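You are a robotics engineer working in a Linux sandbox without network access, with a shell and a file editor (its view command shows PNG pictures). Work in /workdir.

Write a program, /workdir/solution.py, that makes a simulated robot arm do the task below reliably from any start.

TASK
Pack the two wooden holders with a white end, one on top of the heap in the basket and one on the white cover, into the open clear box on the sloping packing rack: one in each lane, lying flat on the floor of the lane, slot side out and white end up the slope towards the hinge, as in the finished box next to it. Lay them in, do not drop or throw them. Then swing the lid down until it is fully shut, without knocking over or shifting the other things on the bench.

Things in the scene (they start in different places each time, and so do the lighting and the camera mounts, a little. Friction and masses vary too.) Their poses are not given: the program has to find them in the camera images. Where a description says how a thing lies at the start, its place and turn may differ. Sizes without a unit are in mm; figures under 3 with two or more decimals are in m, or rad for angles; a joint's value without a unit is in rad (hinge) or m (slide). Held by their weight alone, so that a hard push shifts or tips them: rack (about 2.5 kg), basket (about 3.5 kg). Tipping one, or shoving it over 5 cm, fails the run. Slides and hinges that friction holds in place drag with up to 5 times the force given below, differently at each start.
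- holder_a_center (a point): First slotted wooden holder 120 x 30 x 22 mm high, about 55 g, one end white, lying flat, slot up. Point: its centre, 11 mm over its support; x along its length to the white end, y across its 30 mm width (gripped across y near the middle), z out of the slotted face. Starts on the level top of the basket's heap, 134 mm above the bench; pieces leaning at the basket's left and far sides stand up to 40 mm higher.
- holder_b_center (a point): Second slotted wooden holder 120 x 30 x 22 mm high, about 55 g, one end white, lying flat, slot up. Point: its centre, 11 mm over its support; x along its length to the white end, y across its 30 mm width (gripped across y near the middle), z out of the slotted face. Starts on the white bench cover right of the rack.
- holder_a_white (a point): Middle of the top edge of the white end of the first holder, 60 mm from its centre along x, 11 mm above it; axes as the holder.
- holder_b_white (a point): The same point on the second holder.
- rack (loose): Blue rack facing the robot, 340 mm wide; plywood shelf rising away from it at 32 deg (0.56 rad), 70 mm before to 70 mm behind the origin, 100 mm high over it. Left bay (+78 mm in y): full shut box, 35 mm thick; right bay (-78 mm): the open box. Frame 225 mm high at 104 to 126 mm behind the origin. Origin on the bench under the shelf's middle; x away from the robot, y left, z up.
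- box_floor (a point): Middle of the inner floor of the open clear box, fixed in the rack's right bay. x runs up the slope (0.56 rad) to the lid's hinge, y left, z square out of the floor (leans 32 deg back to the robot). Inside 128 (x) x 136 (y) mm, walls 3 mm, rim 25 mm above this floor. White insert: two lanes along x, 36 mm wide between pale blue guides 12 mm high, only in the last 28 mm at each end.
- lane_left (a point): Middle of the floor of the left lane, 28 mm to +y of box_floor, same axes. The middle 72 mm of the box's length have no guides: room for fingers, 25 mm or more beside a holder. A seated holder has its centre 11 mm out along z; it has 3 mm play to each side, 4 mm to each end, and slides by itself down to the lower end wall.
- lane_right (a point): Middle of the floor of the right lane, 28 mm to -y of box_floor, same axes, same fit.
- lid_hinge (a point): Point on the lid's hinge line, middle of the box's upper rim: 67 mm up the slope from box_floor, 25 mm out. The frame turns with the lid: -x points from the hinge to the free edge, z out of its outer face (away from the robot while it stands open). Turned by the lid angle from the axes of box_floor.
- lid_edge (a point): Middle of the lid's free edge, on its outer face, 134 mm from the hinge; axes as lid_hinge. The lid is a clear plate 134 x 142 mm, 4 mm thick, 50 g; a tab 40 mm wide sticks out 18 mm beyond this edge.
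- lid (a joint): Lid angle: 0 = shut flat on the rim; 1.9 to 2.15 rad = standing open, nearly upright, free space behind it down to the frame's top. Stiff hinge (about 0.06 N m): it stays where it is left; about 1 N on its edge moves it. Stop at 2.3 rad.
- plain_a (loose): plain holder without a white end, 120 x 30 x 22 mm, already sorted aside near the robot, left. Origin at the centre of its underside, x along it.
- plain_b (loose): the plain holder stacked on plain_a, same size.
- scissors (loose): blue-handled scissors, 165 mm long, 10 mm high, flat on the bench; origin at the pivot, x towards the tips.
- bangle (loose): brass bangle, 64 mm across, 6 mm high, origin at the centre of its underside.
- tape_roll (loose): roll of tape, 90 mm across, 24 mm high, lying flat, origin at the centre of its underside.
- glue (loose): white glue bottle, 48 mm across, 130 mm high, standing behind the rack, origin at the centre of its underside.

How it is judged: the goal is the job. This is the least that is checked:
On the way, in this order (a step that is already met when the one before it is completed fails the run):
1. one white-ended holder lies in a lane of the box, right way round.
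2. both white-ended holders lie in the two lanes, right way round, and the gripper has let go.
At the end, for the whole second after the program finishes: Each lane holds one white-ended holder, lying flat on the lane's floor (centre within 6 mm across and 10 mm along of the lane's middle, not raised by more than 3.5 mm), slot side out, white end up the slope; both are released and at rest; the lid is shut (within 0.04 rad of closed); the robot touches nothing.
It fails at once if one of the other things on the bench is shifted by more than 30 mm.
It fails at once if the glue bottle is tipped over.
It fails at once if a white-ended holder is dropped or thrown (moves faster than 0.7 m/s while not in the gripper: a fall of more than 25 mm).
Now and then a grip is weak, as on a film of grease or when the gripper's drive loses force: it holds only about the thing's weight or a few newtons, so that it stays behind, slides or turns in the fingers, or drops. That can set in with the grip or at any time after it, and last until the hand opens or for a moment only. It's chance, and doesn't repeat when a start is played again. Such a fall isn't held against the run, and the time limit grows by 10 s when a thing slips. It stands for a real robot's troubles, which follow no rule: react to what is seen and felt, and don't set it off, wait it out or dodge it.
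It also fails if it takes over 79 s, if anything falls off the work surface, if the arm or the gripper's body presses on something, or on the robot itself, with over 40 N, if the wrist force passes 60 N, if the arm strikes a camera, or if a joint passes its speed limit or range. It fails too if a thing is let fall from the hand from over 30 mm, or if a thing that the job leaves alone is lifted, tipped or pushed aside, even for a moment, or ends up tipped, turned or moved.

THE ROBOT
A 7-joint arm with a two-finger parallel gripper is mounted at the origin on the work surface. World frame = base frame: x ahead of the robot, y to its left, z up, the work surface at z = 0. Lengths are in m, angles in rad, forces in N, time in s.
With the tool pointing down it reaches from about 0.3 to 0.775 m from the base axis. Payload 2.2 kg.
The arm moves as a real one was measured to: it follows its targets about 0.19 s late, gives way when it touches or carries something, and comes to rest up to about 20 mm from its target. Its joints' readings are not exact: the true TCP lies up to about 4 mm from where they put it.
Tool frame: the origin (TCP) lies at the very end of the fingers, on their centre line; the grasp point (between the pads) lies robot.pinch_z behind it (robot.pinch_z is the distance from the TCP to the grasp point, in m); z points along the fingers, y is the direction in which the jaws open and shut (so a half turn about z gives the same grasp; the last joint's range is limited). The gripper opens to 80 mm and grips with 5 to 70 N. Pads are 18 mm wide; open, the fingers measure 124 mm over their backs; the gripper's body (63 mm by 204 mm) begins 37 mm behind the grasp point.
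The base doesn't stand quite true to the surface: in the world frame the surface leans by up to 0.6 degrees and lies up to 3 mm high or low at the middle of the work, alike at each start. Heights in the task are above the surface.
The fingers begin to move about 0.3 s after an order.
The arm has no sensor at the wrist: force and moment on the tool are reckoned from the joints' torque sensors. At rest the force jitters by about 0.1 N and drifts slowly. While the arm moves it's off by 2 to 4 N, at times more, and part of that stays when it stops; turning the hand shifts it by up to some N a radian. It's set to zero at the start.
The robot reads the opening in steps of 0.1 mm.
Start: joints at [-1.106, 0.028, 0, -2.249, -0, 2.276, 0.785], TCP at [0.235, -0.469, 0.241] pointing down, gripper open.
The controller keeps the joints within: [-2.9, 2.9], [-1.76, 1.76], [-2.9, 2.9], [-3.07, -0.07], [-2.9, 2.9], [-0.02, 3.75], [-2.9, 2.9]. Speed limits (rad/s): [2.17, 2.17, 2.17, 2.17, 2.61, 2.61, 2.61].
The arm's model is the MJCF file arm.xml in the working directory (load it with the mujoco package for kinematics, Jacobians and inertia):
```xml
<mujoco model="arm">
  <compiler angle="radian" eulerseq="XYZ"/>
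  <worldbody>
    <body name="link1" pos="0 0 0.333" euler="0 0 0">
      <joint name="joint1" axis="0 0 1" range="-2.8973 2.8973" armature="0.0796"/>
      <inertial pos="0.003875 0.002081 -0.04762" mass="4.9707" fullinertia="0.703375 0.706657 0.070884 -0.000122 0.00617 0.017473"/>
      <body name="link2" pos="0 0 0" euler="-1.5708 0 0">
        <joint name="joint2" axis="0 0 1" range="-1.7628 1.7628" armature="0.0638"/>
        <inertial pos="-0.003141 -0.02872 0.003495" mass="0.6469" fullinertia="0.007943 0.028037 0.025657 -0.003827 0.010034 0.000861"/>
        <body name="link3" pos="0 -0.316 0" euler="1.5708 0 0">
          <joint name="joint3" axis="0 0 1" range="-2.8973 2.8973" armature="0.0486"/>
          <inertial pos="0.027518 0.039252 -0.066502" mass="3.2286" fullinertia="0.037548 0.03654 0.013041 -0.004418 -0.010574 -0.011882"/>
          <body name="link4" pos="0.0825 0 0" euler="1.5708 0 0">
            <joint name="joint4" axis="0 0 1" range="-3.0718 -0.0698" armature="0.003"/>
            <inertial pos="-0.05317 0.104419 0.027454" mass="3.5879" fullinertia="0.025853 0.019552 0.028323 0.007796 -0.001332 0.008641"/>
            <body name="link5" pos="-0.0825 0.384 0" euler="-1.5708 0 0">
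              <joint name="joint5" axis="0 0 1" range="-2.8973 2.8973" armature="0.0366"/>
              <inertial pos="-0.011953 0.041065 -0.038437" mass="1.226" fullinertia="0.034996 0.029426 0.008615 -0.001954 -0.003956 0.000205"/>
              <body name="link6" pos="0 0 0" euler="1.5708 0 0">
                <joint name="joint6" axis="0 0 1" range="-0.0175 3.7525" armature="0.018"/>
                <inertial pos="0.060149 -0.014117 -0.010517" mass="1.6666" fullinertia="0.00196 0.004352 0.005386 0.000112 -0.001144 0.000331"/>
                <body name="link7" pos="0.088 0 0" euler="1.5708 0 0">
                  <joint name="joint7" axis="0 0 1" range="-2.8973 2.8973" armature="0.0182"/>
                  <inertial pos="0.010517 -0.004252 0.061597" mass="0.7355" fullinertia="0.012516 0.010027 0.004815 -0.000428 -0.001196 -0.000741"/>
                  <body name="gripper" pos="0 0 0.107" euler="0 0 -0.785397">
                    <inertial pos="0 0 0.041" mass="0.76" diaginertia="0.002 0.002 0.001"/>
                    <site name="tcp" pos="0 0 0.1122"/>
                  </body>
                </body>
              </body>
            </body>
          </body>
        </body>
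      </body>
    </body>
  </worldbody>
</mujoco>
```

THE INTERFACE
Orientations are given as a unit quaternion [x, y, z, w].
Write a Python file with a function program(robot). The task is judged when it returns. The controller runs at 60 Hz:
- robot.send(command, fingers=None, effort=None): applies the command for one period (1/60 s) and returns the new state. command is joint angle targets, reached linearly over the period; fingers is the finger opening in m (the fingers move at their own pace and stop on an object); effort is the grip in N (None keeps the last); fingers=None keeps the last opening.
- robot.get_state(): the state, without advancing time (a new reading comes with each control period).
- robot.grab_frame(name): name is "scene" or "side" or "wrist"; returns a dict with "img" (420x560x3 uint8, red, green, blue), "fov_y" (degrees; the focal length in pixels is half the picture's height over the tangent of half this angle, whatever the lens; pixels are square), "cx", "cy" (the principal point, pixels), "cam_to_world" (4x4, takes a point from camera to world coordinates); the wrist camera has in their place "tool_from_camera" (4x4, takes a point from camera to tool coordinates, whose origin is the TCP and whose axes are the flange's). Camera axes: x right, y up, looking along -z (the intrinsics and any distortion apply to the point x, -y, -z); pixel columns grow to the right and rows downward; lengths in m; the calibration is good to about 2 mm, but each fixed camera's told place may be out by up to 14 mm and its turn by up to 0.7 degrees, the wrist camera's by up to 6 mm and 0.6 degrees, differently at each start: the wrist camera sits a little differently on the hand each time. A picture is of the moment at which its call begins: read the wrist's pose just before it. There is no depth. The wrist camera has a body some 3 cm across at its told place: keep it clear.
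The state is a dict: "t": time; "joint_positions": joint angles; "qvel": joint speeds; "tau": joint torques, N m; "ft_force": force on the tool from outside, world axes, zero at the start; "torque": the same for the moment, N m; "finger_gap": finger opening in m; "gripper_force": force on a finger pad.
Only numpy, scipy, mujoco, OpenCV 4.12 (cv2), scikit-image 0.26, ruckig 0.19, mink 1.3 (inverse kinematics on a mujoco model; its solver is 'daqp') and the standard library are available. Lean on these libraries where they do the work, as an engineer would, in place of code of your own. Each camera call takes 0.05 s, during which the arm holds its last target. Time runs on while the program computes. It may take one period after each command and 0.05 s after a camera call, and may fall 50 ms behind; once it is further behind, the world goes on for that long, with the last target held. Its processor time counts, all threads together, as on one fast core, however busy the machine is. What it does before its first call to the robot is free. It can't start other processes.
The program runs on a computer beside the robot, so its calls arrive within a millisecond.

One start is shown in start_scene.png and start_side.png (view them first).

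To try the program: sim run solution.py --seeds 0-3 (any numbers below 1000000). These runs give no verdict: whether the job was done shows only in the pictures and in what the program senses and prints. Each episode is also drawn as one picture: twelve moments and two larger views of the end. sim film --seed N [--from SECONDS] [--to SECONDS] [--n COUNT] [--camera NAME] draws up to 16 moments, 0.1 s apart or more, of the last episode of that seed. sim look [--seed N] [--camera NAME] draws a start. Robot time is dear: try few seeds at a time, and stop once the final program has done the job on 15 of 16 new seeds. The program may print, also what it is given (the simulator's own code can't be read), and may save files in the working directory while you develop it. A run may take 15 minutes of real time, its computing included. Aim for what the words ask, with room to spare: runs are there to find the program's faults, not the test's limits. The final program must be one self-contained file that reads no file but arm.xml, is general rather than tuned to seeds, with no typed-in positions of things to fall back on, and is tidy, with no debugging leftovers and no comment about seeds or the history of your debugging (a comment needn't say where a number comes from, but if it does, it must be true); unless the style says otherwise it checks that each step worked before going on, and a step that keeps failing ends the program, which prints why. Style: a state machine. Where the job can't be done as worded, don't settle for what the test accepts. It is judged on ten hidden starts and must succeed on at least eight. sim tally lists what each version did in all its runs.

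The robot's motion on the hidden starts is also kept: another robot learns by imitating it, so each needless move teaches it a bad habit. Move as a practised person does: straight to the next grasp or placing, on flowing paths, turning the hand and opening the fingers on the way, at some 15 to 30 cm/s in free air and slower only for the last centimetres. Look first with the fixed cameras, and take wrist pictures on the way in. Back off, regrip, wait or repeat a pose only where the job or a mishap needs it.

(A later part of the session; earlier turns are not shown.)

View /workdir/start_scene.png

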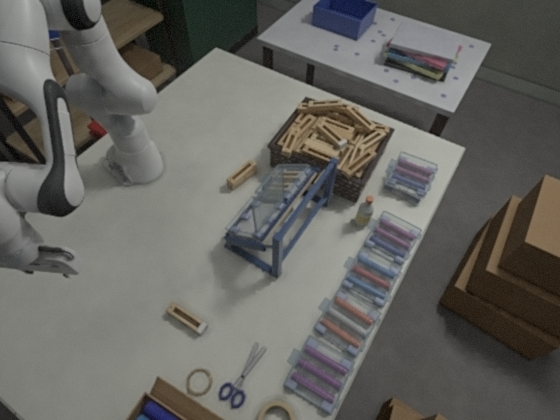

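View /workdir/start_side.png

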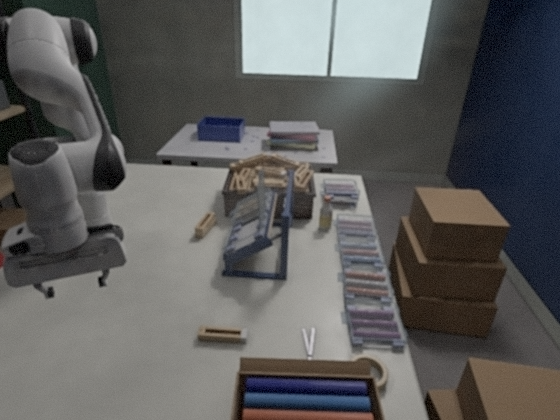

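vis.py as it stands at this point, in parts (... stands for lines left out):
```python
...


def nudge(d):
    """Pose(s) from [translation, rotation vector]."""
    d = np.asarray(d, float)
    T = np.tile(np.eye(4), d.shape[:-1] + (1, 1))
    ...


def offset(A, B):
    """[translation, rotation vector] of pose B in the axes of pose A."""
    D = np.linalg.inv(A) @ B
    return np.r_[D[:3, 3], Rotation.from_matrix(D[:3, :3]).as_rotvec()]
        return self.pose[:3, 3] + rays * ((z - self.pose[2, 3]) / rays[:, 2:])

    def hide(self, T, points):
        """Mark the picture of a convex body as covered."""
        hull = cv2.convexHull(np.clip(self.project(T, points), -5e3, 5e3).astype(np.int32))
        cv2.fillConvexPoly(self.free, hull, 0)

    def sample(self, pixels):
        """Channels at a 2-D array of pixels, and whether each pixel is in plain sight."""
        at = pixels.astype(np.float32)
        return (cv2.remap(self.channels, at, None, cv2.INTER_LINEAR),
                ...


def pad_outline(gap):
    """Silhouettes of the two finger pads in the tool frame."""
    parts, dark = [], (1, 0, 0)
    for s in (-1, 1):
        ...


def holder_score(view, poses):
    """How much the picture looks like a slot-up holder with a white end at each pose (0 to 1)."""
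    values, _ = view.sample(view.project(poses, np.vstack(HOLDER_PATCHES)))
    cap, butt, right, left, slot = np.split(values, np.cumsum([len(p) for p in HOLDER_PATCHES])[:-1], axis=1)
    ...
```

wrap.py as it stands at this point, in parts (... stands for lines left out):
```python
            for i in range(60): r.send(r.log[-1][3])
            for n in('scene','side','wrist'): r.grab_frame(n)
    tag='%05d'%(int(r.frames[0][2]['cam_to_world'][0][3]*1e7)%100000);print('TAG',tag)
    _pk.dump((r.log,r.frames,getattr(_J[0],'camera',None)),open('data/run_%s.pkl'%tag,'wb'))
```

```bash
cd /workdir; cat > solution.py <<'E'
"""Pack the two white-ended holders into the clear box on the rack and shut its lid.

The scene camera gives rough places; wrist pictures taken on the way in refine them by fitting
known outlines to picture edges. Job is the state machine. Lengths are in m, poses are 4x4 matrices.
"""
from collections import deque

import cv2
import mujoco
import numpy as np
from scipy.interpolate import BSpline
from scipy.spatial.transform import Rotation

cv2.setNumThreads(1)


# ---------------------------------------------------------------- poses

def frame(p=(0, 0, 0), yaw=0.0, pitch=0.0):
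    """Pose at p, turned about z and then with its x axis raised by pitch."""
    T = np.eye(4)
    T[:3, :3], T[:3, 3] = Rotation.from_euler("ZY", [yaw, -pitch]).as_matrix(), p
    return T


def nudge(d):
    """Pose(s) from [translation, rotation vector]."""
    d = np.asarray(d, float)
    T = np.tile(np.eye(4), d.shape[:-1] + (1, 1))
    T[..., :3, :3], T[..., :3, 3] = Rotation.from_rotvec(d[..., 3:]).as_matrix(), d[..., :3]
    return T


def offset(A, B):
    """[translation, rotation vector] of pose B in the axes of pose A."""
    D = inv(A) @ B
    return np.r_[D[:3, 3], Rotation.from_matrix(D[:3, :3]).as_rotvec()]


def apply(T, points):
    return np.asarray(points) @ np.swapaxes(T[..., :3, :3], -1, -2) + T[..., None, :3, 3]


def distance(A, B):
    return np.linalg.norm(A[:3, 3] - B[:3, 3])


def heading(T):
    return np.arctan2(T[1, 0], T[0, 0])


def levelled(T):
    return frame(T[:3, 3], heading(T))


def grid(*axes):
    return np.stack(np.meshgrid(*axes, indexing="ij"), -1).reshape(-1, len(axes))


def span(half, step):
    n = round(half / step)
    return np.arange(-n, n + 1) * step


def corners(low, high):
    return grid(*zip(low, high))


def shifts(x=(0,), y=(0,), z=(0,), yaw=(0,)):
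    """Poses for all combinations of the given shifts and turns about z."""
    return nudge(grid(x, y, z, [0], [0], yaw))


inv = np.linalg.inv
FLIP = np.diag([1.0, -1, -1, 1])  # between a frame with z up and the tool frame pointing down onto it
RING = np.array([(np.cos(a), np.sin(a), 0) for a in np.arange(12) * np.pi / 6])


# ---------------------------------------------------------------- the things

HOLDER = np.array([0.120, 0.030, 0.022])
TOP = HOLDER[2] / 2
HEAP = 0.134
SLOPE = 0.56
BOX_IN_RACK = frame((-0.002, -0.078, 0.104), pitch=SLOPE)
HINGE = np.array([0.067, 0, 0.025])
LANE_Y = 0.028
LEFT, RIGHT = 1, -1
GUIDES = [(x, y) for x in ((-0.0643, -0.0357), (0.0357, 0.0643))
          for y in ((-0.068, -0.0457), (-0.0102, 0.0102), (0.0457, 0.068))]


# ---------------------------------------------------------------- seeing

BRIGHT, WOOD, LILAC = range(3)
ANY, LIGHTER, BROWNER, PALER = (0, 0, 0), (1, 0, 0), (0, 1, 0), (0, 0, -1)


class View:
    """A picture as three channels (log brightness, wood tint, lilac tint) and the camera's pose."""

    def __init__(self, shot, pose):
        r, g, b = cv2.split(cv2.GaussianBlur(shot["img"].astype(np.float32), (5, 5), 0.7))
        total = r + g + b + 30
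        soft = cv2.GaussianBlur(total, (7, 7), 1.5)
        self.channels = cv2.merge([np.log(total), 5 * (r - b) / soft, 10 * (b - g) / soft])
        self.in_sight = np.full(r.shape, 255, np.uint8)
        self.focal = r.shape[0] / 2 / np.tan(np.radians(shot["fov_y"]) / 2)
        self.centre = np.array([shot["cx"], shot["cy"]]) - 0.5
        self.pose = np.array(pose)

    def project(self, T, points):
        p = apply(inv(self.pose) @ T, points)
        return self.centre + p[..., :2] * [1, -1] * (self.focal / np.maximum(-p[..., 2:], 1e-3))

    def hide(self, T, points):
        """Mark the picture of a convex body as covered."""
        hull = cv2.convexHull(np.clip(self.project(T, points), -5e3, 5e3).astype(np.int32))
        cv2.fillConvexPoly(self.in_sight, hull, 0)

    def sample(self, pixels):
        """Channels at a 2-D array of pixels, and whether each pixel is in plain sight."""
        at = pixels.astype(np.float32)
        return (cv2.remap(self.channels, at, None, cv2.INTER_LINEAR),
                cv2.remap(self.in_sight, at, None, cv2.INTER_NEAREST) > 0)


def edge(a, b, normal, change, count):
    """Outline samples from a to b: rows of point, tangent, normal and the colour change along the normal."""
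    a, b = np.array(a, float), np.array(b, float)
    return np.c_[np.linspace(a, b, count), np.tile(np.r_[(b - a) / np.linalg.norm(b - a), normal, change], (count, 1))]


def holder_outline():
    """Edges of the slotted face: ends, sides, slot, white cap and the dot near the wooden end."""
    z = TOP
    parts = [edge((0.0464, -0.012, z), (0.0464, 0.012, z), (-1, 0, 0), BROWNER, 8),
             edge((0.0446, -0.004, z), (0.0446, 0.004, z), (1, 0, 0), LIGHTER, 4)]
    for s in (-1, 1):
        parts += [edge((s * 0.06, -0.012, z), (s * 0.06, 0.012, z), (s, 0, 0), ANY, 6),
                  edge((-0.036, s * 0.007, z), (0.041, s * 0.007, z), (0, s, 0), LIGHTER, 16),
                  edge((-0.056, s * 0.0148, z), (0.042, s * 0.0148, z), (0, s, 0), ANY, 18),
                  edge((0.048, s * 0.0153, z), (0.058, s * 0.0153, z), (0, s, 0), ANY, 4)]
    parts += [[[-0.0542 + 0.002 * c, 0.002 * s, z, -s, c, 0, c, s, 0, *LIGHTER]] for c, s, _ in RING[::2]]
    return np.vstack(parts)


def pad_outline(gap):
    """Silhouettes of the two finger pads in the tool frame."""
    parts = []
    for s in (-1, 1):
        face, near, far = s * (gap / 2 + np.array([0, 0.0015, 0.0065]))
        parts += [edge((0.0091, near, -0.0039), (0.0091, far, -0.0037), (0.7, 0, 0.7), LIGHTER, 6),
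                  edge((-0.0091, near, -0.0165), (-0.0091, far, -0.0165), (-1, 0, 0), LIGHTER, 6),
                  edge((-0.0082, face, -0.016), (-0.0082, face, -0.0115), (0, -s, 0), LIGHTER, 5),
                  edge((-0.0025, face, -0.0003), (-0.005, face, -0.0003), (0, -s, 0), LIGHTER, 4)]
    return np.vstack(parts)


def guide_outline(eye):
    """Silhouettes of the six rounded lane guides, seen from a point in the box's frame."""
    parts = []
    for (x0, x1), (y0, y1) in GUIDES:
        for y, s in ((y0, -1), (y1, 1)):
            z = 0.0035 if s * (eye[1] - y) > 0 else 0.0075
            parts.append(edge((x0 + 0.006, y, z), (x1 - 0.006, y, z), (0, s, 0), PALER, 5))
        for x, s in ((x0, -1), (x1, 1)):
            z = 0.0035 if s * (eye[0] - x) > 0 else 0.0075
            parts.append(edge((x, y0 + 0.006, z), (x, y1 - 0.006, z), (s, 0, 0), PALER, 4))
    return np.vstack(parts)


HOLDER_OUTLINE = holder_outline()


def best_pose(view, poses, outline, reach):
    """The pose at which the outline's colour changes show best, sampled `reach` to either side of it."""
    outline = outline[outline[:, 9:].any(1)]
    outer, seen_outer = view.sample(view.project(poses, outline[:, :3] + reach * outline[:, 6:9]))
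    inner, seen_inner = view.sample(view.project(poses, outline[:, :3] - reach * outline[:, 6:9]))
    rise = np.clip(np.einsum("pnc,nc->pn", outer - inner, outline[:, 9:]), -0.4, 0.6)
    return poses[np.argmax((rise * (seen_outer & seen_inner)).sum(1))]


def fit_outline(view, T, outline, prior, sigma):
    """Robust least-squares fit of a pose to picture edges, starting at T and drawn towards a prior pose.

    Returns the pose and the share of the outline that lies on an edge: of what is in sight, and of all."""
    points, tangents, normals, changes = np.split(outline, 4, axis=1)
    rows, stiffness = np.arange(len(points)), np.array(sigma) ** -2.0
    for reach in (6, 4, 3, 3):
        at = view.project(T, points)
        across = (view.project(T, points + 1e-3 * tangents) - at)[:, ::-1] * [1, -1]
        across *= np.sign((across * (view.project(T, points + 1e-3 * normals) - at)).sum(1))[:, None]
        across /= np.linalg.norm(across, axis=1, keepdims=True) + 1e-12
        steps = np.arange(-reach - 2, reach + 3)
        profile, seen = view.sample(at[:, None] + steps[:, None] * across[:, None])
        light = np.exp(profile[..., BRIGHT])
        profile[..., BRIGHT] = light / light.mean(1, keepdims=True)
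        slope = profile[:, 2:] - profile[:, :-2]
        rise = np.where(changes.any(1)[:, None], (slope * changes[:, None]).sum(2), np.linalg.norm(slope, axis=2))
        crests = rise[:, 1:-1] * (rise[:, 1:-1] >= np.maximum(rise[:, :-2], rise[:, 2:]))
        best = 1 + np.argmax(crests * (1 - 0.5 * (steps[2:-2] / reach) ** 2), 1)
        before, peak, after = rise[rows, best - 1], rise[rows, best], rise[rows, best + 1]
        miss = steps[best + 1] + np.clip((after - before) / (2 * (2 * peak - before - after) + 1e-9), -1, 1)
        seen = seen.all(1)
        found = seen & (crests[rows, best - 1] > 0.05)
        J = ((view.project(T @ nudge(1e-4 * np.eye(6)), points) - at) * across).sum(2).T / 1e-4
        pull, step = stiffness * offset(T, prior), np.zeros(6)
        for scale in (reach, reach / 2, reach / 4):
            w = found * np.minimum(peak / 0.15, 1) / (1 + ((miss - J @ step) / scale) ** 2) ** 2
            step = np.linalg.solve((J.T * w) @ J + np.diag(stiffness), J.T @ (w * miss) + pull)
        T = T @ nudge(step)
    good = (found & (np.abs(miss - J @ step) < 1.5)).sum()
    return T, good / max(seen.sum(), 1), good / len(points)


def calibrate_wrist(shot, gap):
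    """The wrist camera's pose in the tool frame, corrected by where it sees the finger pads; None if it doesn't."""
    view, outline, steps = View(shot, shot["tool_from_camera"]), pad_outline(gap), span(0.009, 0.0015)
    T = best_pose(view, shifts(steps, steps, steps), outline, 0.001)
    T, share, _ = fit_outline(view, T, outline, np.eye(4), [0.01, 0.01, 0.01, 0.002, 0.002, 0.006])
    return inv(T) @ view.pose if share > 0.6 else None


RACK_BARS = np.vstack([np.linspace((0.115, -0.16, 0.214), (0.115, 0.16, 0.214), 12),
                       np.linspace((0.115, -0.16, 0.02), (0.115, -0.16, 0.19), 6),
                       np.linspace((0.115, 0.16, 0.02), (0.115, 0.16, 0.19), 5),
                       np.linspace((0.115, -0.12, 0.03), (0.115, 0.12, 0.03), 6),
                       np.linspace((-0.06, -0.16, 0.01), (0.1, -0.16, 0.01), 6),
                       np.linspace((-0.07, -0.165, 0.06), (0.06, -0.165, 0.14), 6)])
RACK_MARGIN = np.vstack([np.linspace((-0.08, -0.2, 0), (0.12, -0.2, 0), 6),
                         np.linspace((0.16, -0.17, 0), (0.16, 0.15, 0), 6),
                         np.linspace((-0.125, -0.17, 0.06), (-0.125, 0.15, 0.06), 6)])


def find_rack(view):
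    """Pose of the rack, which stands within reach and faces the robot, from its blue frame; or None."""
    blue = np.clip(np.median(view.channels[::4, ::4, WOOD]) - view.channels[..., WOOD], 0, None)
    blue = np.minimum(blue / np.percentile(blue[::2, ::2], 98), 1)
    poses = shifts(np.arange(0.35, 0.75, 0.02), span(0.3, 0.02), yaw=span(0.5, 0.1))
    for blur, step, turn in ((3.0, 0.006, 0.03), (1.0, 0.002, 0.01), (0.5, 0.002, 0.01)):
        at = view.project(poses, np.vstack([RACK_BARS, RACK_MARGIN])).astype(np.float32)
        tint = cv2.remap(cv2.GaussianBlur(blue, (0, 0), blur), at, None, cv2.INTER_LINEAR)
        score = tint[:, :len(RACK_BARS)].mean(1) - tint[:, len(RACK_BARS):].mean(1)
        best = poses[np.argmax(score)]
        poses = best @ shifts(span(4 * step, step), span(4 * step, step), yaw=span(4 * turn, turn))
    return best if score.max() > 0.25 else None


CAP_X = 0.053
HOLDER_PATCHES = [grid([CAP_X], [-0.007, 0, 0.007], [TOP]), grid([-0.049], [-0.008, 0, 0.008], [TOP])] + [
    grid([-0.03, -0.008, 0.014, 0.036], [y], [TOP]) for y in (-0.011, 0.011, 0)]


def holder_score(view, poses):
    """How much the picture looks like a slot-up holder with a white end at each pose (0 to 1)."""
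    values, _ = view.sample(view.project(poses, np.vstack(HOLDER_PATCHES)))
    cap, butt, right, left, slot = np.split(values, np.cumsum([len(p) for p in HOLDER_PATCHES])[:-1], axis=1)
    body = np.hstack([butt, right, left, slot])[..., WOOD]
    tint = np.maximum(body.mean(1, keepdims=True), 0.45)
    wooden = np.clip(body / (0.8 * tint), 0, 1).mean(1)
    white = np.clip(1 - np.abs(cap[..., WOOD]) / tint, 0, 1).mean(1)
    rails = np.minimum(right, left)[..., BRIGHT]
    dark = np.tanh((rails - slot[..., BRIGHT]) / 0.25).clip(0)
    light = np.clip(1 + (cap[..., BRIGHT].mean(1) - rails.mean(1)) / 0.5, 0, 1)
    return wooden ** 4 * white * light * np.sqrt(dark.mean(1) * dark[:, -1])


def find_holder(view, support, xy, bedded=False):
    """Best pose and score of a holder lying on the plane `support` with its white end at one of its points xy.

    A bedded holder has wood all round its white end."""
    caps = np.c_[xy, np.full(len(xy), HOLDER[2])]
    values, seen = view.sample(view.project(support, caps[:, None] + np.vstack([np.zeros(3), 0.025 * RING])))
    middle, around = values[:, 0, WOOD], values[:, 1:, WOOD]
    tint = np.percentile(around, 15, axis=1) if bedded else around.max(1)
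    caps = caps[seen[:, 0] & (tint > 0.25) & (np.abs(middle) < 0.7 * tint)]
    if not len(caps):
        return None, 0.0
    turns = support @ shifts(yaw=np.arange(48) * np.pi / 24) @ frame((-CAP_X, 0, -TOP))
    poses = np.tile(turns, (len(caps), 1, 1))
    poses[:, :3, 3] += np.repeat(caps @ support[:3, :3].T, len(turns), 0)
    score = np.concatenate([holder_score(view, part) for part in np.array_split(poses, len(poses) // 8000 + 1)])
    poses = poses[np.argmax(score)] @ shifts(span(0.006, 0.002), span(0.003, 0.001), yaw=span(0.09, 0.03))
    score = holder_score(view, poses)
    return poses[np.argmax(score)], score.max()


def fit_lying_holder(view, guess, tilt):
    """Exact pose of a holder from a guess whose roll and pitch are good to about `tilt`; or None."""
    T = guess
    if tilt > 0.1:
        rng = np.random.default_rng(0)
        for scale in (1, 0.5, 0.25):
            poses = T @ nudge(scale * rng.normal(size=(2000, 6)) * [0.004, 0.002, 0, tilt / 2, tilt, 0.04])
            poses[:, :3, 3] += scale * rng.normal(0, 0.06, (len(poses), 1)) * (T - view.pose)[:3, 3]
            T = best_pose(view, poses, HOLDER_OUTLINE, 0.0015)
    poses = T @ shifts(span(0.006, 0.002), span(0.003, 0.0015), span(0.006, 0.006), span(0.03, 0.03))
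    T = best_pose(view, poses, HOLDER_OUTLINE, 0.002)
    T, share, total = fit_outline(view, T, HOLDER_OUTLINE, guess, [0.02, 0.02, 0.02, tilt / 2, tilt, 0.1])
    return T if share > 0.65 and total > 0.45 else None


# ---------------------------------------------------------------- moving

TICK = 1 / 60
FAST, BRISK, SLOW, CREEP = 0.28, 0.16, 0.08, 0.03


def hand_yaw(T):
    """Heading of a tool pose, within the full turn that is centred on the last joint's range."""
    middle = np.arctan2(T[1, 3], T[0, 3]) + np.pi / 4
    return (heading(T) - middle + np.pi) % (2 * np.pi) - np.pi + middle


def back(tool, by, x=0.0, y=0.0):
    """A tool pose drawn back along the fingers, and shifted towards the camera's side and to the left."""
    return tool @ frame((x, -y, -by))


def curve(start, controls):
    """A rounded curve from a tool pose, guided by (tool pose, speed) pairs and ending at the last.

    Returns poses and speeds evenly spaced in time, and the time between them."""
    rows = [[*T[:3, 3], hand_yaw(T), *Rotation.from_matrix((T @ FLIP)[:3, :3]).as_euler("ZYX")[1:], speed]
            for T, speed in [(start, controls[0][1])] + controls]
    degree = min(2, len(rows) - 1)
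    knots = np.r_[[0] * degree, np.linspace(0, 1, len(rows) - degree + 1), [1] * degree]
    spline, u = BSpline(knots, rows, degree), np.linspace(0, 1, 200)
    dense = spline(u)
    moves = np.diff(dense, axis=0)
    lengths = np.maximum(np.linalg.norm(moves[:, :3], axis=1), 0.2 * np.linalg.norm(moves[:, 3:6], axis=1))
    times = np.r_[0, np.cumsum(lengths / dense[1:, 6] + 1e-4)]
    count = int(np.clip(times[-1] / 0.12, 2, 30))
    rows = spline(np.interp(np.linspace(0, times[-1], count + 1)[1:], times, u))
    poses = np.tile(np.eye(4), (count, 1, 1))
    poses[:, :3, :3], poses[:, :3, 3] = Rotation.from_euler("ZYX", rows[:, 3:6]).as_matrix(), rows[:, :3]
    return poses @ FLIP, rows[:, 6], times[-1] / count


class Kinematics:
    """The arm's model."""

    def __init__(self):
        self.model = mujoco.MjModel.from_xml_path("arm.xml")
        self.data = mujoco.MjData(self.model)
        self.low, self.high = self.model.jnt_range.T + [[0.04], [-0.04]]

    def tool(self, q):
        """Pose and Jacobian of the TCP."""
        self.data.qpos[:] = q
        mujoco.mj_kinematics(self.model, self.data)
        mujoco.mj_comPos(self.model, self.data)
        T, J = np.eye(4), np.zeros((6, 7))
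        T[:3, :3], T[:3, 3] = self.data.site_xmat[0].reshape(3, 3), self.data.site_xpos[0]
        mujoco.mj_jacSite(self.model, self.data, J[:3], J[3:], 0)
        return T, J

    def inertial_torque(self, q, acceleration):
        torque = np.zeros(7)
        self.data.qpos[:] = q
        mujoco.mj_fwdPosition(self.model, self.data)
        mujoco.mj_mulM(self.model, self.data, torque, acceleration)
        return torque

    def error(self, q, goal):
        T, J = self.tool(q)
        return np.r_[goal[:3, 3] - T[:3, 3], cv2.Rodrigues(goal[:3, :3] @ T[:3, :3].T)[0].ravel()], J

    def upright(self, pose):
        """Rough joint angles for a pose, with the elbow up."""
        bearing = np.arctan2(pose[1, 3], pose[0, 3])
        q = np.array([bearing, 0.3, 0, -2.2, 0, 2.6, bearing + np.pi / 4 - hand_yaw(pose)])
        for _ in range(6):
            e, J = self.error(q, pose)
            q = q + J.T @ np.linalg.solve(J @ J.T + 0.01 * np.eye(6), e)
        return q

    def reaches(self, pose):
        q = self.joint_path(self.upright(pose), [pose], np.array([CREEP]), [1.0])[0]
        return np.abs(self.error(q, pose)[0]).max() < 0.002

    def joint_path(self, start, poses, speeds, durations, guess=None):
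        """Joint angles for a row of poses, found together so that they change as little as possible.

        Near the box both shoulder and wrist are close to singular, where solving pose by pose whips the joints.
        The slower a pose is passed, the more exactly it is met."""
        n = len(poses)
        slack = np.clip(speeds / FAST, 0.2, 1) ** 2
        slack[-1] = 0.02
        weights = 1 / np.outer(slack, [0.004] * 3 + [0.05] * 3)
        if guess is None:
            e = np.abs(self.error(start, poses[-1])[0])
            near = e[:3].max() < 0.15 and e[3:].max() < 0.5
            guess = np.linspace(start, start if near else self.upright(poses[-1]), n + 1)[1:]
        path = np.array(guess)
        steps = np.eye(n) - np.eye(n, k=-1)
        smooth = np.kron((steps.T * (19 / np.array(durations))) @ steps, np.eye(7))
        posture = np.array([0, 0, 0.3, 0, 1.5, 0, 0]) ** 2
        for _ in range(25):
            H, g = smooth + 2 * np.eye(7 * n), -smooth @ (path - start).ravel()
            for i, (q, pose, w) in enumerate(zip(path, poses, weights)):
                e, J = self.error(q, pose)
                J, at = J * w[:, None], slice(7 * i, 7 * i + 7)
                beyond = q - np.clip(q, self.low + 0.05, self.high - 0.05)
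                H[at, at] += J.T @ J + np.diag(posture + 1e4 * (beyond != 0))
                g[at] += J.T @ (w * e) - posture * q - 1e4 * beyond
            step = np.linalg.solve(H, g).reshape(n, 7)
            size = np.abs(step).max()
            path += step * 0.3 / max(size, 0.3)
            if size < 0.01:
                break
        return np.clip(path, self.low, self.high)


class Arm:
    """Follows paths accurately with the soft, lagging arm.

    A lead point runs along the planned joint path; its moving average is the smooth reference.
    The command is that reference, plus the pull the arm needs to keep up with it, plus feedback."""

    # The arm's own controller and friction, roughly, as estimated from its recorded motion.
    JOINT_STIFFNESS = np.diag([40, 30, 50, 25, 35, 25, 10.0])
    JOINT_DAMPING = np.diag([4, 6, 5, 5, 3, 2, 1.0])
    TOOL_STIFFNESS = np.repeat([430.0, 16.0], 3)
    TOOL_DAMPING = np.repeat([45.0, 2.2], 3)
    FRICTION = np.array([0.6, 1.05, 0.7, 0.75, 0.7, 0.75, 0.49])
    DELAY = 5  # periods

    WINDOW = np.hanning(24)[1:-1] / np.hanning(24).sum()
    JOINT_SPEED = 1.5

    def __init__(self, robot, kinematics):
        self.robot, self.kin = robot, kinematics
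        self.state = robot.get_state()
        self.clock = self.state["t"]
        self.lead = np.array(self.state["joint_positions"])
        self.leads = deque([self.lead] * len(self.WINDOW), len(self.WINDOW))
        self.references = deque([self.lead] * (self.DELAY + 2), self.DELAY + 2)
        self.bias, self.force = np.zeros(7), np.zeros(3)
        self.fingers = self.effort = None
        self.halt()

    @property
    def pose(self):
        return self.kin.tool(self.state["joint_positions"])[0]

    @property
    def lead_pose(self):
        return self.kin.tool(self.lead)[0]

    @property
    def gap(self):
        return self.state["finger_gap"]

    @property
    def time_left(self):
        return sum(self.durations) + max(0, self.settling) * TICK

    def halt(self):
        self.poses, self.speeds, self.path, self.durations = [], [], [], []
        self.settling = len(self.WINDOW) + self.DELAY

    def recoil(self):
        """Brake hard and return to where the arm is now."""
        self.halt()
        self.lead = np.array(self.state["joint_positions"])
        for _ in range(len(self.WINDOW) // 3):
            self.leads.append(self.lead)

    def go(self, controls):
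        """Set off from the lead point along the curve guided by (tool pose, speed) pairs."""
        poses, speeds, interval = curve(self.lead_pose, controls)
        self.schedule(poses, speeds, np.full(len(poses), interval), None)

    def steer(self, old, new):
        """Bend the rest of the path, which ends at the pose `old`, so that it ends at `new`."""
        if not self.path:
            return self.go([(new, SLOW)])
        shift, times = offset(old, new), np.cumsum(self.durations)
        share = np.minimum(times / np.clip(np.linalg.norm(shift[:3]) / 0.05, min(0.1, times[-1]), times[-1]), 1)
        poses = old @ nudge(share[:, None] * shift) @ inv(old) @ np.array(self.poses)
        self.schedule(poses, np.array(self.speeds), self.durations, self.path)

    def schedule(self, poses, speeds, durations, guess):
        path = self.kin.joint_path(self.lead, poses, speeds, durations, guess)
        swing = np.abs(np.diff(np.vstack([self.lead, path]), axis=0)).max(1)
        self.poses, self.speeds, self.path = list(poses), list(speeds), list(path)
        self.durations = list(np.maximum(durations, swing / self.JOINT_SPEED))
        self.settling = len(self.WINDOW) + self.DELAY

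    def advance(self):
        """Move the lead point and the reference on by one period."""
        rest = TICK
        while self.path and rest > 0:
            used = min(rest, self.durations[0])
            self.lead = self.lead + (self.path[0] - self.lead) * used / self.durations[0]
            self.durations[0] -= used
            rest -= used
            if self.durations[0] < 1e-6:
                for row in (self.poses, self.speeds, self.path, self.durations):
                    row.pop(0)
        self.settling -= not self.path
        self.leads.append(self.lead)
        self.references.append(self.WINDOW @ np.array(self.leads))

    def tick(self, stands=0):
        """One control period; `stands` is for how many more periods this command will stay in force."""
        self.state = self.robot.get_state()
        for _ in range(1 + np.clip(round((self.state["t"] - self.clock) / TICK), 0, 4)):
            self.advance()
        q, ref = self.state["joint_positions"], self.references
        speed, acceleration = (ref[-1] - ref[-2]) / TICK, (ref[-1] - 2 * ref[-2] + ref[-3]) / TICK ** 2
        error, speed_error = ref[0] - q, (ref[1] - ref[0]) / TICK - self.state["qvel"]
        _, J = self.kin.tool(q)
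        stiffness = self.JOINT_STIFFNESS + (J.T * self.TOOL_STIFFNESS) @ J
        damping = self.JOINT_DAMPING + (J.T * self.TOOL_DAMPING) @ J
        torque = (damping @ (speed + 0.25 * speed_error) + self.kin.inertial_torque(q, acceleration)
                  + self.FRICTION * np.tanh((speed + 2 * error) / 0.02))
        self.bias = np.clip(self.bias + 4 * TICK * error, -0.06, 0.06)
        command = ref[-1] + speed * stands * TICK / 2 + np.linalg.solve(stiffness, torque) + 0.8 * error + self.bias
        self.state = self.robot.send(np.clip(command, self.kin.low, self.kin.high), self.fingers, self.effort)
        self.clock = self.state["t"]
        self.force += 0.25 * (self.state["ft_force"] - self.force)


# ---------------------------------------------------------------- keeping clear

HAND = np.vstack([grid(np.linspace(-0.0315, 0.0315, 3), np.linspace(-0.102, 0.102, 9), [-0.046, -0.08, -0.115]),
                  0.05 * RING - [0, 0, 0.15], 0.06 * RING - [0, 0, 0.21]])
CAMERA_RADIUS = 0.017
HOLDER_POINTS = grid(np.linspace(-0.06, 0.06, 5), [-0.015, 0.015], [-TOP, TOP])


def finger_points(gap):
    tips = grid([-0.009, 0.009], gap / 2 + np.array([0, 0.013]), [-0.002, -0.018])
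    side = np.vstack([tips, grid([-0.01, 0.01], [gap / 2 + 0.02], [-0.036])])
    return np.vstack([side, side * [1, -1, 1]])


class Obstacles:
    """The bench, the rack with its boxes and open lid, and the basket, as blocks."""

    def __init__(self, box, heap, seated):
        rack = box @ inv(BOX_IN_RACK)
        blocks = [(np.eye(4), (-1, -1, -1), (1, 1, 0)),
                  (frame(heap[:3, 3] * [1, 1, 0]), (-0.17, -0.1, 0), (0.17, 0.2, 0.115)),
                  (rack, (0.104, -0.17, 0), (0.126, 0.17, 0.225)),
                  (rack, (-0.075, -0.17, 0), (0.126, -0.15, 0.05)),
                  (box, (-0.075, -0.092, -0.03), (0.08, 0.248, 0)),
                  (box, (-0.07, 0.085, 0), (0.07, 0.248, 0.032))]
        blocks += [(box, (x, -0.071, 0), (x + 0.003, 0.071, 0.025)) for x in (-0.067, 0.064)]
        blocks += [(box, (-0.067, y, 0), (0.067, y + 0.003, 0.025)) for y in (-0.071, 0.068)]
        blocks += [(box, (x0, y0, 0), (x1, y1, 0.012)) for (x0, x1), (y0, y1) in GUIDES]
        blocks += [(box @ frame(HINGE, pitch=-angle), (-0.152, -0.071, 0), (0, 0.071, 0.004)) for angle in (1.9, 2.15)]
        blocks += [(box @ frame((0, side * LANE_Y, TOP)), -HOLDER / 2, HOLDER / 2) for side in seated]
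        self.to_block = inv(np.array([block[0] for block in blocks]))
        self.low, self.high = (np.array([block[i] for block in blocks])[:, None] for i in (1, 2))

    def clearance(self, poses, points):
        """Least distance to a block (negative inside) of the points carried by each of the poses."""
        p = apply(self.to_block, apply(np.array(poses), points).reshape(-1, 3))
        return np.maximum(self.low - p, p - self.high).max(2).min(0).reshape(len(poses), -1).min(1)


# ---------------------------------------------------------------- the job

OPEN, AJAR = 0.056, 0.041
GRIP_FORCE = 30.0
PRESS = frame((0, 0, -0.0015))  # a holder is aimed this far into what it is laid on, so that it touches
TRIES = 5


class Failure(Exception):
    """The job cannot go on."""


class Mishap(Exception):
    """The holder has left the fingers, or the hand has struck something."""


def lid_tool(box, angle, into=0.0):
    """Tool pose with the shut fingertips on the lid's outer face, near its free edge, at a lid angle."""
    lean = np.interp(angle, [0, 2.15], [0.3, 0.0])
    along, out = np.array([-np.cos(angle), 0, np.sin(angle)]), np.array([np.sin(angle), 0, np.cos(angle)])
    tip = HINGE + 0.122 * along + (0.004 + 0.009 * np.sin(angle + lean - SLOPE) ** 2 - into) * out
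    return box @ frame(tip, pitch=lean - SLOPE) @ FLIP


class Job:
    """Each state is a method that does one step, checks it and returns the next state.

    Usual order: survey, twice (reach, grip, carry, lower, withdraw), then shut_lid and finish.
    After a mishap: search finds a lost holder; set_down frees a badly held one for a new grip."""

    def __init__(self, robot):
        kinematics = Kinematics()
        self.robot, self.arm = robot, Arm(robot, kinematics)
        self.pinch = frame((0, 0, robot.pinch_z))
        self.tries = {}
        self.camera = self.told_camera = None  # wrist camera in the tool frame
        self.box, self.box_seen = None, False
        self.starts = []  # where the holders lay, in the order of packing
        self.seated = []  # lanes filled so far
        self.holder, self.holder_seen = None, False
        self.held = None  # the holder in the tool frame, while it is gripped
        self.weak_for = 0.0

    def run(self):
        state = self.survey
        while state:
            step = state.__name__, len(self.seated)
            self.tries[step] = self.tries.get(step, 0) + 1
            if self.tries[step] > TRIES:
                raise Failure(f"the step '{state.__name__}' keeps failing")
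            try:
                state = state()
            except Mishap as mishap:
                print(f"{self.arm.clock:.1f} s: {mishap}")
                state = self.search if self.held is None and len(self.seated) < 2 else self.back_off

    # -- waiting and watching

    def tick(self, stands=0):
        arm = self.arm
        pushed = np.linalg.norm(arm.force)
        arm.tick(stands)
        weak = self.held is not None and arm.state["gripper_force"] < GRIP_FORCE / 2
        self.weak_for = self.weak_for + TICK if weak else 0.0
        if self.held is not None and arm.gap < 0.018:
            self.held = None
            arm.recoil()
            raise Mishap("the holder has slipped out of the fingers")
        if pushed <= 20 < np.linalg.norm(arm.force):
            arm.recoil()
            raise Mishap("the hand has struck something")

    def move_until(self, done=lambda: False):
        """Follow the path until the condition is met (True) or the arm has come to its end (False)."""
        while not done():
            if self.arm.time_left <= 0:
                return False
            self.tick()
        return True

    def wait_until(self, done, seconds):
        for _ in range(round(seconds / TICK)):
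            if done():
                return True
            self.tick()
        return False

    def touch(self, normal, limit):
        """Follow the path until a surface with this normal pushes back; returns whether one did."""
        before = self.arm.force @ normal
        touched = self.move_until(lambda: self.arm.force @ normal - before > limit)
        if touched:
            self.arm.halt()
        return touched

    def let_go(self, opening):
        gap, self.held, self.arm.fingers = self.arm.gap, None, opening
        if not self.wait_until(lambda: self.arm.gap > min(gap + 0.002, opening - 0.002), 1.5):
            raise Failure("the fingers do not open")

    # -- looking

    def scene_view(self):
        shot = self.robot.grab_frame("scene")
        return View(shot, shot["cam_to_world"])

    def wrist_view(self):
        """A wrist picture with the hand's own parts marked as covered, and the tool pose it was taken at."""
        self.tick(stands=3)
        tool, half = self.arm.pose, self.arm.gap / 2
        view = View(self.robot.grab_frame("wrist"), tool @ self.camera)
        finger = np.vstack([corners((-0.01, half, -0.017), (0.01, half + 0.015, 0)),
                            grid([-0.012, 0.012], [half + 0.012, half + 0.028], [-0.046])])
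        for part in (finger, finger * [1, -1, 1], corners((-0.03, -0.1, -0.06), (0.015, 0.1, -0.046))):
            view.hide(tool, part)
        return view, tool

    def see_holder(self, view):
        """Update the lying holder's pose."""
        T = self.holder
        if not self.holder_seen:
            T, score = find_holder(view, T @ frame((CAP_X, 0, -TOP)), grid(span(0.04, 0.004), span(0.04, 0.004)))
            if score < 0.4:
                return
        level = T[2, 2] > np.cos(0.04)
        T = fit_lying_holder(view, levelled(T) if level else T, 0.006 if level else 0.05)
        if T is not None:
            self.holder, self.holder_seen = T, True

    def see_held(self, view, tool):
        """Update the holder's pose in the hand; returns whether it was recognised."""
        T = tool @ self.held
        T, share, _ = fit_outline(view, T, HOLDER_OUTLINE, T, [0.003, 0.001, 0.001, 0.002, 0.004, 0.01])
        if share < 0.8:
            pivot = tool @ inv(self.pinch)
            turned = pivot @ nudge(grid([0], [0], [0], [0], span(0.6, 0.06), [0])) @ inv(pivot) @ tool @ self.held
            poses = turned[:, None] @ shifts(span(0.024, 0.003), z=np.arange(-0.016, 0.005, 0.004))
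            T = best_pose(view, poses.reshape(-1, 4, 4), HOLDER_OUTLINE, 0.002)
            T, share, _ = fit_outline(view, T, HOLDER_OUTLINE, T, [0.005, 0.001, 0.005, 0.002, 0.1, 0.01])
        if share > 0.65:
            self.held = inv(tool) @ T
        return share > 0.65

    def see_box(self, view):
        """Update the box's pose from the lane guides."""
        outline = guide_outline((inv(self.box) @ view.pose)[:3, 3])
        T, shift, turn = self.box, 0.002, 0.005
        if not self.box_seen:
            wide, fine, shift, turn = span(0.04, 0.005), span(0.005, 0.0025), 0.02, 0.05
            T = best_pose(view, T @ shifts(wide, wide, span(0.012, 0.012)), outline[::2], 0.005)
            T = best_pose(view, T @ shifts(fine, fine, span(0.01, 0.005), span(0.06, 0.03)), outline[::2], 0.003)
        T, share, total = fit_outline(view, T, outline, frame(T[:3, 3], heading(T), SLOPE),
                                      [shift, shift, shift, 0.003, 0.003, turn])
        if share > 0.65 and total > (0.2 if self.box_seen else 0.4):
            self.box, self.box_seen = T, True

    def find_lost(self, view):
        """The pose of a holder that has fallen on the bench, the heap or the box; or None."""
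        for side in self.seated:
            view.hide(self.lane(side), corners((0.03, -0.02, 0), (0.065, 0.02, TOP)))
        view.hide(self.box, corners((0.03, 0.1, 0.02), (0.065, 0.21, 0.02)))
        below = frame(view.pose[:3, 3] * [1, 1, 0])
        supports = [(below, 0.3), (self.starts[1] @ frame((0, 0, -TOP)), 0.2)]
        supports += [(self.box @ frame((0, 0, z), pitch=pitch), 0.12) for z, pitch in ((0.005, 0), (0.02, -0.2))]
        found = [find_holder(view, plane, grid(span(half, 0.005), span(half, 0.005))) for plane, half in supports]
        for guess, score in sorted(found, key=lambda pair: -pair[1]):
            T = fit_lying_holder(view, guess, 0.2) if score > 0.3 else None
            if T is not None:
                on_bench = T[2, 3] < TOP + 0.008 and T[2, 2] > np.cos(0.1)
                return levelled(T) if on_bench else T
        return None

    # -- places and routes

    @property
    def rack(self):
        return self.box @ inv(BOX_IN_RACK)

    @property
    def obstacles(self):
        return Obstacles(self.box, self.starts[1], self.seated)

    def lane(self, side):
        """Pose of a holder that lies in the middle of a lane."""
        return self.box @ frame((0, side * LANE_Y, TOP))

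    @property
    def free_lane(self):
        return -self.seated[0] if self.seated else RIGHT

    @property
    def seat(self):
        """Tool pose that lays the gripped holder in the free lane."""
        return self.lane(self.free_lane) @ PRESS @ inv(self.held)

    def lane_of(self, holder):
        """The free lane in which a holder lies properly, or None."""
        for side in {LEFT, RIGHT} - set(self.seated):
            if (np.abs(offset(self.lane(side), holder)) < [0.008, 0.005, 0.004, 0.12, 0.06, 0.08]).all():
                return side
        return None

    def room(self, tools, gap):
        """Least clearance of hand, camera and fingers at each tool pose, less the margin each should keep."""
        obstacles = self.obstacles
        return np.min([obstacles.clearance(tools, HAND) - 0.005,
                       obstacles.clearance(tools, self.told_camera[None, :3, 3]) - CAMERA_RADIUS - 0.004,
                       obstacles.clearance(tools, finger_points(gap))], axis=0)

    def choose_grasp(self):
        """The tool's pose on the holder and the finger opening: square on its middle if there is room."""
        options = [(frame((x, 0, 0.002), pitch=pitch) @ FLIP @ self.pinch, gap)
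                   for pitch in (0, 0.25, -0.25, 0.5, -0.5) for x in (-0.003, -0.018, 0.015, -0.035, 0.035)
                   for gap in (OPEN, AJAR)]
        for grasp, gap in options:
            tool = self.holder @ grasp
            if self.room([back(tool, by) for by in (0.003, 0.03, 0.06)], gap).min() > 0 and self.arm.kin.reaches(tool):
                return grasp, gap
        raise Failure("the holder lies where the hand cannot get at it")

    def headroom(self, tool):
        return self.obstacles.clearance([tool], np.zeros((1, 3)))[0]

    def travel(self, rise, arrival):
        """Draw back by `rise`, take the most direct clear way, and end with the `arrival` controls."""
        start, goal = self.arm.lead_pose, arrival[-1][0]
        leave = [(back(start, by), speed) for by, speed in ((0.015, 0.1), (0.045, BRISK)) if by < rise]
        leave += [(back(start, rise), FAST)] if rise > 0 else []
        ends = [back(start, rise), arrival[0][0]]
        sides = [(inv(self.rack) @ T)[1, 3] for T in ends]
        yaws = [hand_yaw(T) for T in ends]
        ways = [[]] + [[(frame(apply(self.rack, [(x, np.interp(u, [0, 1], sides), z)])[0],
                               np.interp(u, [0, 1], yaws), 0.2) @ FLIP, FAST) for u in shares]
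                       for x, z, shares in ((-0.1, 0.27, [0.5]), (-0.14, 0.28, [0.2, 0.8]), (-0.22, 0.32, [0.1, 0.9]))]
        load = finger_points(OPEN) if self.held is None else apply(self.held, HOLDER_POINTS)
        margins = []
        for way in ways:
            poses = [T for T in curve(start, leave + way + arrival)[0]
                     if min(distance(T, start), distance(T, goal)) > 0.08]
            margins.append(min(self.room(poses, OPEN).min(), self.obstacles.clearance(poses, load).min() - 0.005)
                           if poses else 1.0)
            if margins[-1] > 0.008:
                break
        self.arm.go(leave + ways[np.argmax(margins)] + arrival)

    def descent(self, goal):
        """Controls for coming down along the fingers onto a tool pose, from as high as is useful."""
        far = distance(self.arm.lead_pose, goal)
        return [(back(goal, by), speed) for by, speed in ((0.15, FAST), (0.06, BRISK), (0.02, SLOW), (0, CREEP))
                if by < max(0.8 * far, 0.03)]

    # -- states

    def survey(self):
        """Find the rack and both holders with the scene camera, and calibrate the wrist camera."""
        view, shot = self.scene_view(), self.robot.grab_frame("wrist")
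        self.told_camera, self.camera = np.array(shot["tool_from_camera"]), calibrate_wrist(shot, self.arm.gap)
        rack = find_rack(view)
        if rack is None or self.camera is None:
            return self.survey
        along = np.arange(-0.33, 0.18, 0.006)
        on_bench, bench_score = find_holder(view, rack, grid(along, np.arange(-0.58, -0.16, 0.006)))
        on_heap, heap_score = find_holder(view, rack @ frame((0, 0, HEAP)), grid(along, np.arange(0.2, 0.62, 0.004)), True)
        if min(bench_score, heap_score) < 0.2:
            return self.survey
        self.box, self.starts, self.holder = rack @ BOX_IN_RACK, [on_bench, on_heap], on_bench
        return self.reach

    def reach(self):
        """Bring the open fingers round the holder, looking on the way."""
        arm = self.arm
        grasp, opening = self.choose_grasp() if self.holder_seen else (self.square_grasp, OPEN)
        goal, start = self.holder @ grasp, arm.lead_pose
        rise = max(0, 0.1 - self.headroom(start)) if distance(start, goal) > 0.15 else 0
        self.travel(rise, self.descent(goal))
        arm.fingers = opening
        for away in [d for d in (0.19, 0.135) if d < distance(arm.pose, goal)] + [0.075]:
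            self.move_until(lambda: distance(arm.pose, goal) < away)
            self.see_holder(self.wrist_view()[0])
            if not self.holder_seen and away < 0.15:
                arm.recoil()
                return self.search
            arm.steer(goal, self.holder @ grasp)
            goal = self.holder @ grasp
        if distance(self.holder, self.starts[len(self.seated)]) < 0.04 and self.holder[2, 2] > np.cos(0.04):
            self.starts[len(self.seated)] = self.holder
        self.move_until(lambda: arm.time_left < 0.55 and abs(arm.gap - opening) < 0.003)
        return self.grip

    @property
    def square_grasp(self):
        return frame((-0.003, 0, 0.002)) @ FLIP @ self.pinch

    def grip(self):
        arm = self.arm
        arm.fingers, arm.effort = 0.0, GRIP_FORCE
        firm = self.wait_until(lambda: arm.state["gripper_force"] > GRIP_FORCE / 2 and arm.gap < HOLDER[1] + 0.001, 1.2)
        if not firm or arm.gap < HOLDER[1] - 0.003:
            print(f"{arm.clock:.1f} s: the grip is not firm")
            self.let_go(AJAR)
            return self.search
        self.held = inv(arm.pose) @ self.holder
        self.held[1, 3] = 0
        return self.carry

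    def fits_lane(self):
        """Whether the holder, as it sits in the hand, can be laid in the lane."""
        pitch = offset(self.lane(self.free_lane) @ FLIP, self.seat)[4]
        return -0.1 < pitch < 0.18 and self.room([back(self.seat, 0.003)], AJAR)[0] > 0

    def carry(self):
        """Lift the holder and bring it over its lane, watching how it sits in the hand and where the box is."""
        arm, start = self.arm, self.arm.lead_pose
        if not self.fits_lane():
            return self.set_down
        goal = self.seat
        arrival = [(back(goal, 0.075), BRISK), (back(goal, 0.04), SLOW), (back(goal, 0.012), 0.05), (goal, 0.02)]
        if distance(start, goal) > 0.13:
            sideways = np.clip((inv(self.box) @ start)[1, 3], -0.06, 0.03)
            self.travel(0.17 if start[2, 3] < 0.1 else 0.12, [(back(goal, 0.14, -0.015, sideways), FAST)] + arrival)
        else:
            self.travel(0.06, arrival)

        def failing():
            return self.weak_for > 0.25 and np.linalg.norm((arm.pose - start)[:2, 3]) < 0.02

        looks = [lambda: distance(arm.pose, start) > 0.03]
        looks += [lambda d=d: distance(arm.pose, goal) < d for d in (0.18, 0.145, 0.11, 0.075, 0.045)
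                  if d < max(distance(start, goal), 0.06)]
        for due in looks:
            self.move_until(lambda: due() or failing())
            view, tool = self.wrist_view()
            if failing() or not self.see_held(view, tool) or not self.fits_lane():
                print(f"{arm.clock:.1f} s: the holder is slipping in the fingers")
                return self.set_down
            if distance(tool, goal) < 0.2:
                view.hide(tool @ self.held, corners(-HOLDER / 2 - 0.001, HOLDER / 2 + 0.001))
                self.see_box(view)
                if not self.box_seen and distance(tool, goal) < 0.11:
                    raise Failure("the lanes of the box cannot be seen")
                arm.steer(goal, self.seat)
                goal = self.seat
        return self.lower

    def lower(self):
        """Lay the holder on the lane's floor and let go, unless it stops short on a guide or the rim."""
        arm = self.arm
        self.move_until(lambda: distance(arm.pose, self.seat) < 0.033)
        self.touch(self.box[:3, 2], 6)
        if offset(self.lane(self.free_lane), arm.pose @ self.held)[2] > 0.005:
            print(f"{arm.clock:.1f} s: the holder has stopped short of the lane's floor")
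            arm.recoil()
            return self.carry
        self.let_go(AJAR)
        return self.withdraw

    def withdraw(self):
        """Leave the box, checking on the way that the holder lies properly."""
        arm, start, side = self.arm, self.arm.lead_pose, self.free_lane
        arm.go([(back(start, 0.015), 0.1), (back(start, 0.045), BRISK), (back(start, 0.16), FAST)])
        self.move_until(lambda: distance(arm.pose, start) > 0.04)
        T = fit_lying_holder(self.wrist_view()[0], self.lane(side), 0.03)
        if T is None or self.lane_of(T) != side:
            print(f"{arm.clock:.1f} s: the holder does not lie properly in its lane")
            arm.halt()
            return self.search
        return self.packed(side)

    def packed(self, side):
        self.seated.append(side)
        if len(self.seated) == 2:
            return self.shut_lid
        self.holder, self.holder_seen = self.starts[1], False
        return self.reach

    def shut_lid(self):
        """Reach over the lid with shut fingers, draw it down along its arc, and press until it rests on the rim."""
        arm, box, start = self.arm, self.box, self.arm.lead_pose
        behind, shut = lid_tool(box, 2.3), lid_tool(box, 0)
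        over = [(back(start, max(0.01, 0.12 - (inv(box) @ start)[2, 3])), FAST),
                (self.rack @ frame((-0.07, BOX_IN_RACK[1, 3], 0.36), pitch=0.25) @ FLIP, FAST),
                (back(behind, 0.085, 0.01), FAST), (back(behind, 0, 0.012), BRISK)]
        sweep = [(lid_tool(box, angle), speed) for angle, speed in
                 zip((2.1, 1.8, 1.5, 1.2, 0.9, 0.6, 0.3, 0.1), (0.13, 0.13, BRISK, BRISK, BRISK, BRISK, 0.12, 0.05))]
        arm.go(over + sweep + [(lid_tool(box, 0, 0.007), 0.02)])
        arm.fingers, arm.effort = 0.0, 10.0
        self.move_until(lambda: arm.time_left < 2 and distance(arm.pose, shut) < 0.02)
        for limit in (7, 9):
            if not self.touch(box[:3, 2], limit):
                print(f"{arm.clock:.1f} s: the fingers have missed the lid")
                return self.shut_lid
            if (inv(box) @ arm.pose)[2, 3] - (inv(box) @ shut)[2, 3] < 0.003:
                return self.finish
            arm.go([(lid_tool(box, 0, 0.007), 0.02)])
        raise Failure("something keeps the lid from shutting")

    def finish(self):
        self.arm.go([(back(self.arm.lead_pose, 0.07), BRISK)])
        self.move_until()

    def back_off(self):
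        """Get clear of what the hand has struck, and take up the work again."""
        self.arm.go([(back(self.arm.lead_pose, 0.04), SLOW)])
        self.move_until()
        return self.shut_lid if self.held is None else self.set_down

    def set_down(self):
        """Lay a badly held holder on the nearest place that a holder has come from, and let go."""
        arm, start = self.arm, self.arm.lead_pose
        place = min(self.starts[:len(self.seated) + 1], key=lambda T: distance(T, start))
        goal = place @ PRESS @ PRESS @ inv(self.held)
        above = np.linalg.norm((start - goal)[:2, 3]) < 0.05
        self.travel(0 if above else max(0, 0.12 - self.headroom(start)), self.descent(goal))
        self.move_until(lambda: distance(arm.pose, goal) < 0.04)
        self.touch(place[:3, 2], 8)
        self.let_go(OPEN)
        return self.search

    def search(self):
        """Find the holder again: from close by, then from above the bench, then with the scene camera."""
        arm, start = self.arm, self.arm.lead_pose
        arm.fingers = max(arm.fingers, AJAR)
        arm.go([(back(start, max(0, 0.075 - self.headroom(start))), BRISK)])
        self.move_until()
        self.holder, self.holder_seen = self.find_lost(self.wrist_view()[0]), True
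        if self.holder is None:
            side = (inv(self.rack) @ start)[1, 3]
            self.travel(0.04, [(self.rack @ frame((-0.16, side, 0.3), pitch=0.15) @ FLIP, FAST)])
            self.move_until()
            self.holder = self.find_lost(self.wrist_view()[0])
        if self.holder is None:
            self.holder, score = find_holder(self.scene_view(), self.rack, grid(span(0.35, 0.006), span(0.6, 0.006)))
            self.holder_seen = False
            if score < 0.5:
                raise Failure("no holder is to be seen lying slot up")
        side = self.lane_of(self.holder)
        return self.reach if side is None else self.packed(side)


def program(robot):
    job = Job(robot)
    try:
        job.run()
        print("Done: both holders are packed and the lid is shut.")
    except Failure as failure:
        print(f"Stopped: {failure}.")
        job.arm.halt()
        while job.arm.time_left > 0:
            job.arm.tick()
E
cat > wrap.py <<'E'

import pickle as _pk, functools as _ft
np.set_printoptions(precision=1,suppress=True,linewidth=170)
_R=[None];_J=[None]
def log(*a):
    if _R[0]: print('%.2f'%_R[0].get_state()['t'],*[('%.3f'%x if isinstance(x,(float,np.floating)) else x) for x in a])
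def show(T): return (np.r_[T[:3,3],Rotation.from_matrix(T[:3,:3]).as_euler('ZYX')]*1e3).round(1) if T is not None else None
class _Rec:
    def __init__(s,r): s.r=r;s.log=[];s.frames=[];s.pinch_z=r.pinch_z
    def get_state(s): return s.r.get_state()
    def send(s,c,f=None,e=None):
        f,e=inject(_J[0],f,e)
        st=s.r.send(c,f,e);s.log.append((np.array(c),st,f,_J[0].arm.references[1]));return st
    def grab_frame(s,n):
        st=s.r.get_state();f=s.r.grab_frame(n);s.frames.append((n,st,f));return f
def inject(j,f,e): return f,e
_last=[None]
_fo=fit_outline
def fit_outline(*a):
    r=_fo(*a);_last[0]='%.2f/%.2f'%r[1:];return r
_fh=find_holder
def find_holder(*a):
    r=_fh(*a);log('    find',r[1],show(r[0]));return r
def _wrap(name,after=None,before=False):
    f=getattr(Job,name)
    @_ft.wraps(f)
    def g(s,*a):
        _J[0]=s
        if before: log('STATE',name)
        r=f(s,*a)
        if after: log('  ',name,*after(s,r,*a))
        return r
    setattr(Job,name,g)
for n in 'reach grip carry lower withdraw shut_lid finish back_off set_down search turn_over stand_up lay_flat'.split():
    if hasattr(Job,n): _wrap(n,before=True)
_wrap('survey',lambda s,r:(show(s.box),(s.camera-s.told_camera)[:3,3]*1e3 if s.camera is not None else None))
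_wrap('see_holder',lambda s,r,*a:(_last[0],show(s.holder)))
_wrap('see_held',lambda s,r,*a:(_last[0],offset(inv(s.square_grasp),s.held)*1e3,s.arm.state['gripper_force']))
_wrap('see_box',lambda s,r,*a:(_last[0],show(s.box)))
_wrap('find_lost',lambda s,r,*a:(_last[0],show(r)))
_wrap('choose_grasp',lambda s,r,*a:(show(r[0]@FLIP),r[1]))
_wrap('lane_of',lambda s,r,T:(r,_last[0],offset(s.lane(s.free_lane),T)*1e3))
_wrap('touch',lambda s,r,*a:(r,'held-lane',offset(s.lane(s.free_lane),s.arm.pose@s.held)*1e3) if s.held is not None else (r,offset(s.box,s.arm.pose)[:3]*1e3))
_go=Arm.go
def _g(s,c):
    _go(s,c);log('    go',len(c),s.time_left,'enderr',np.abs(s.kin.error(s.path[-1],c[-1][0])[0]).max())
Arm.go=_g
_program=program
def program(robot):
    r=_Rec(robot);_R[0]=r
    try: _program(r)
    except Exception as e:
        import traceback;log('EXC',traceback.format_exc())
    finally:
        tag='%05d'%(int(r.frames[0][2]['cam_to_world'][0][3]*1e7)%100000);print('TAG',tag)
        weak=[l[1]['t'] for a,l in zip(r.log,r.log[1:]) if l[2]==0 and .0285<l[1]['finger_gap']<.0305 and 0.01<l[1]['gripper_force']<a[1]['gripper_force']-3]
        if weak: print('FORCE DIP',weak)
        try:
            for n in('scene','wrist'): r.grab_frame(n)
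        except BaseException: pass
        _pk.dump((r.log,r.frames,getattr(_J[0],'camera',None)),open('data/run_%s.pkl'%tag,'wb'))
E
sed -i 's/^cat vis.py.*/cat solution.py wrap.py $2 > dbg.py/' go.sh
./go.sh 8-9; cat log.txt
```

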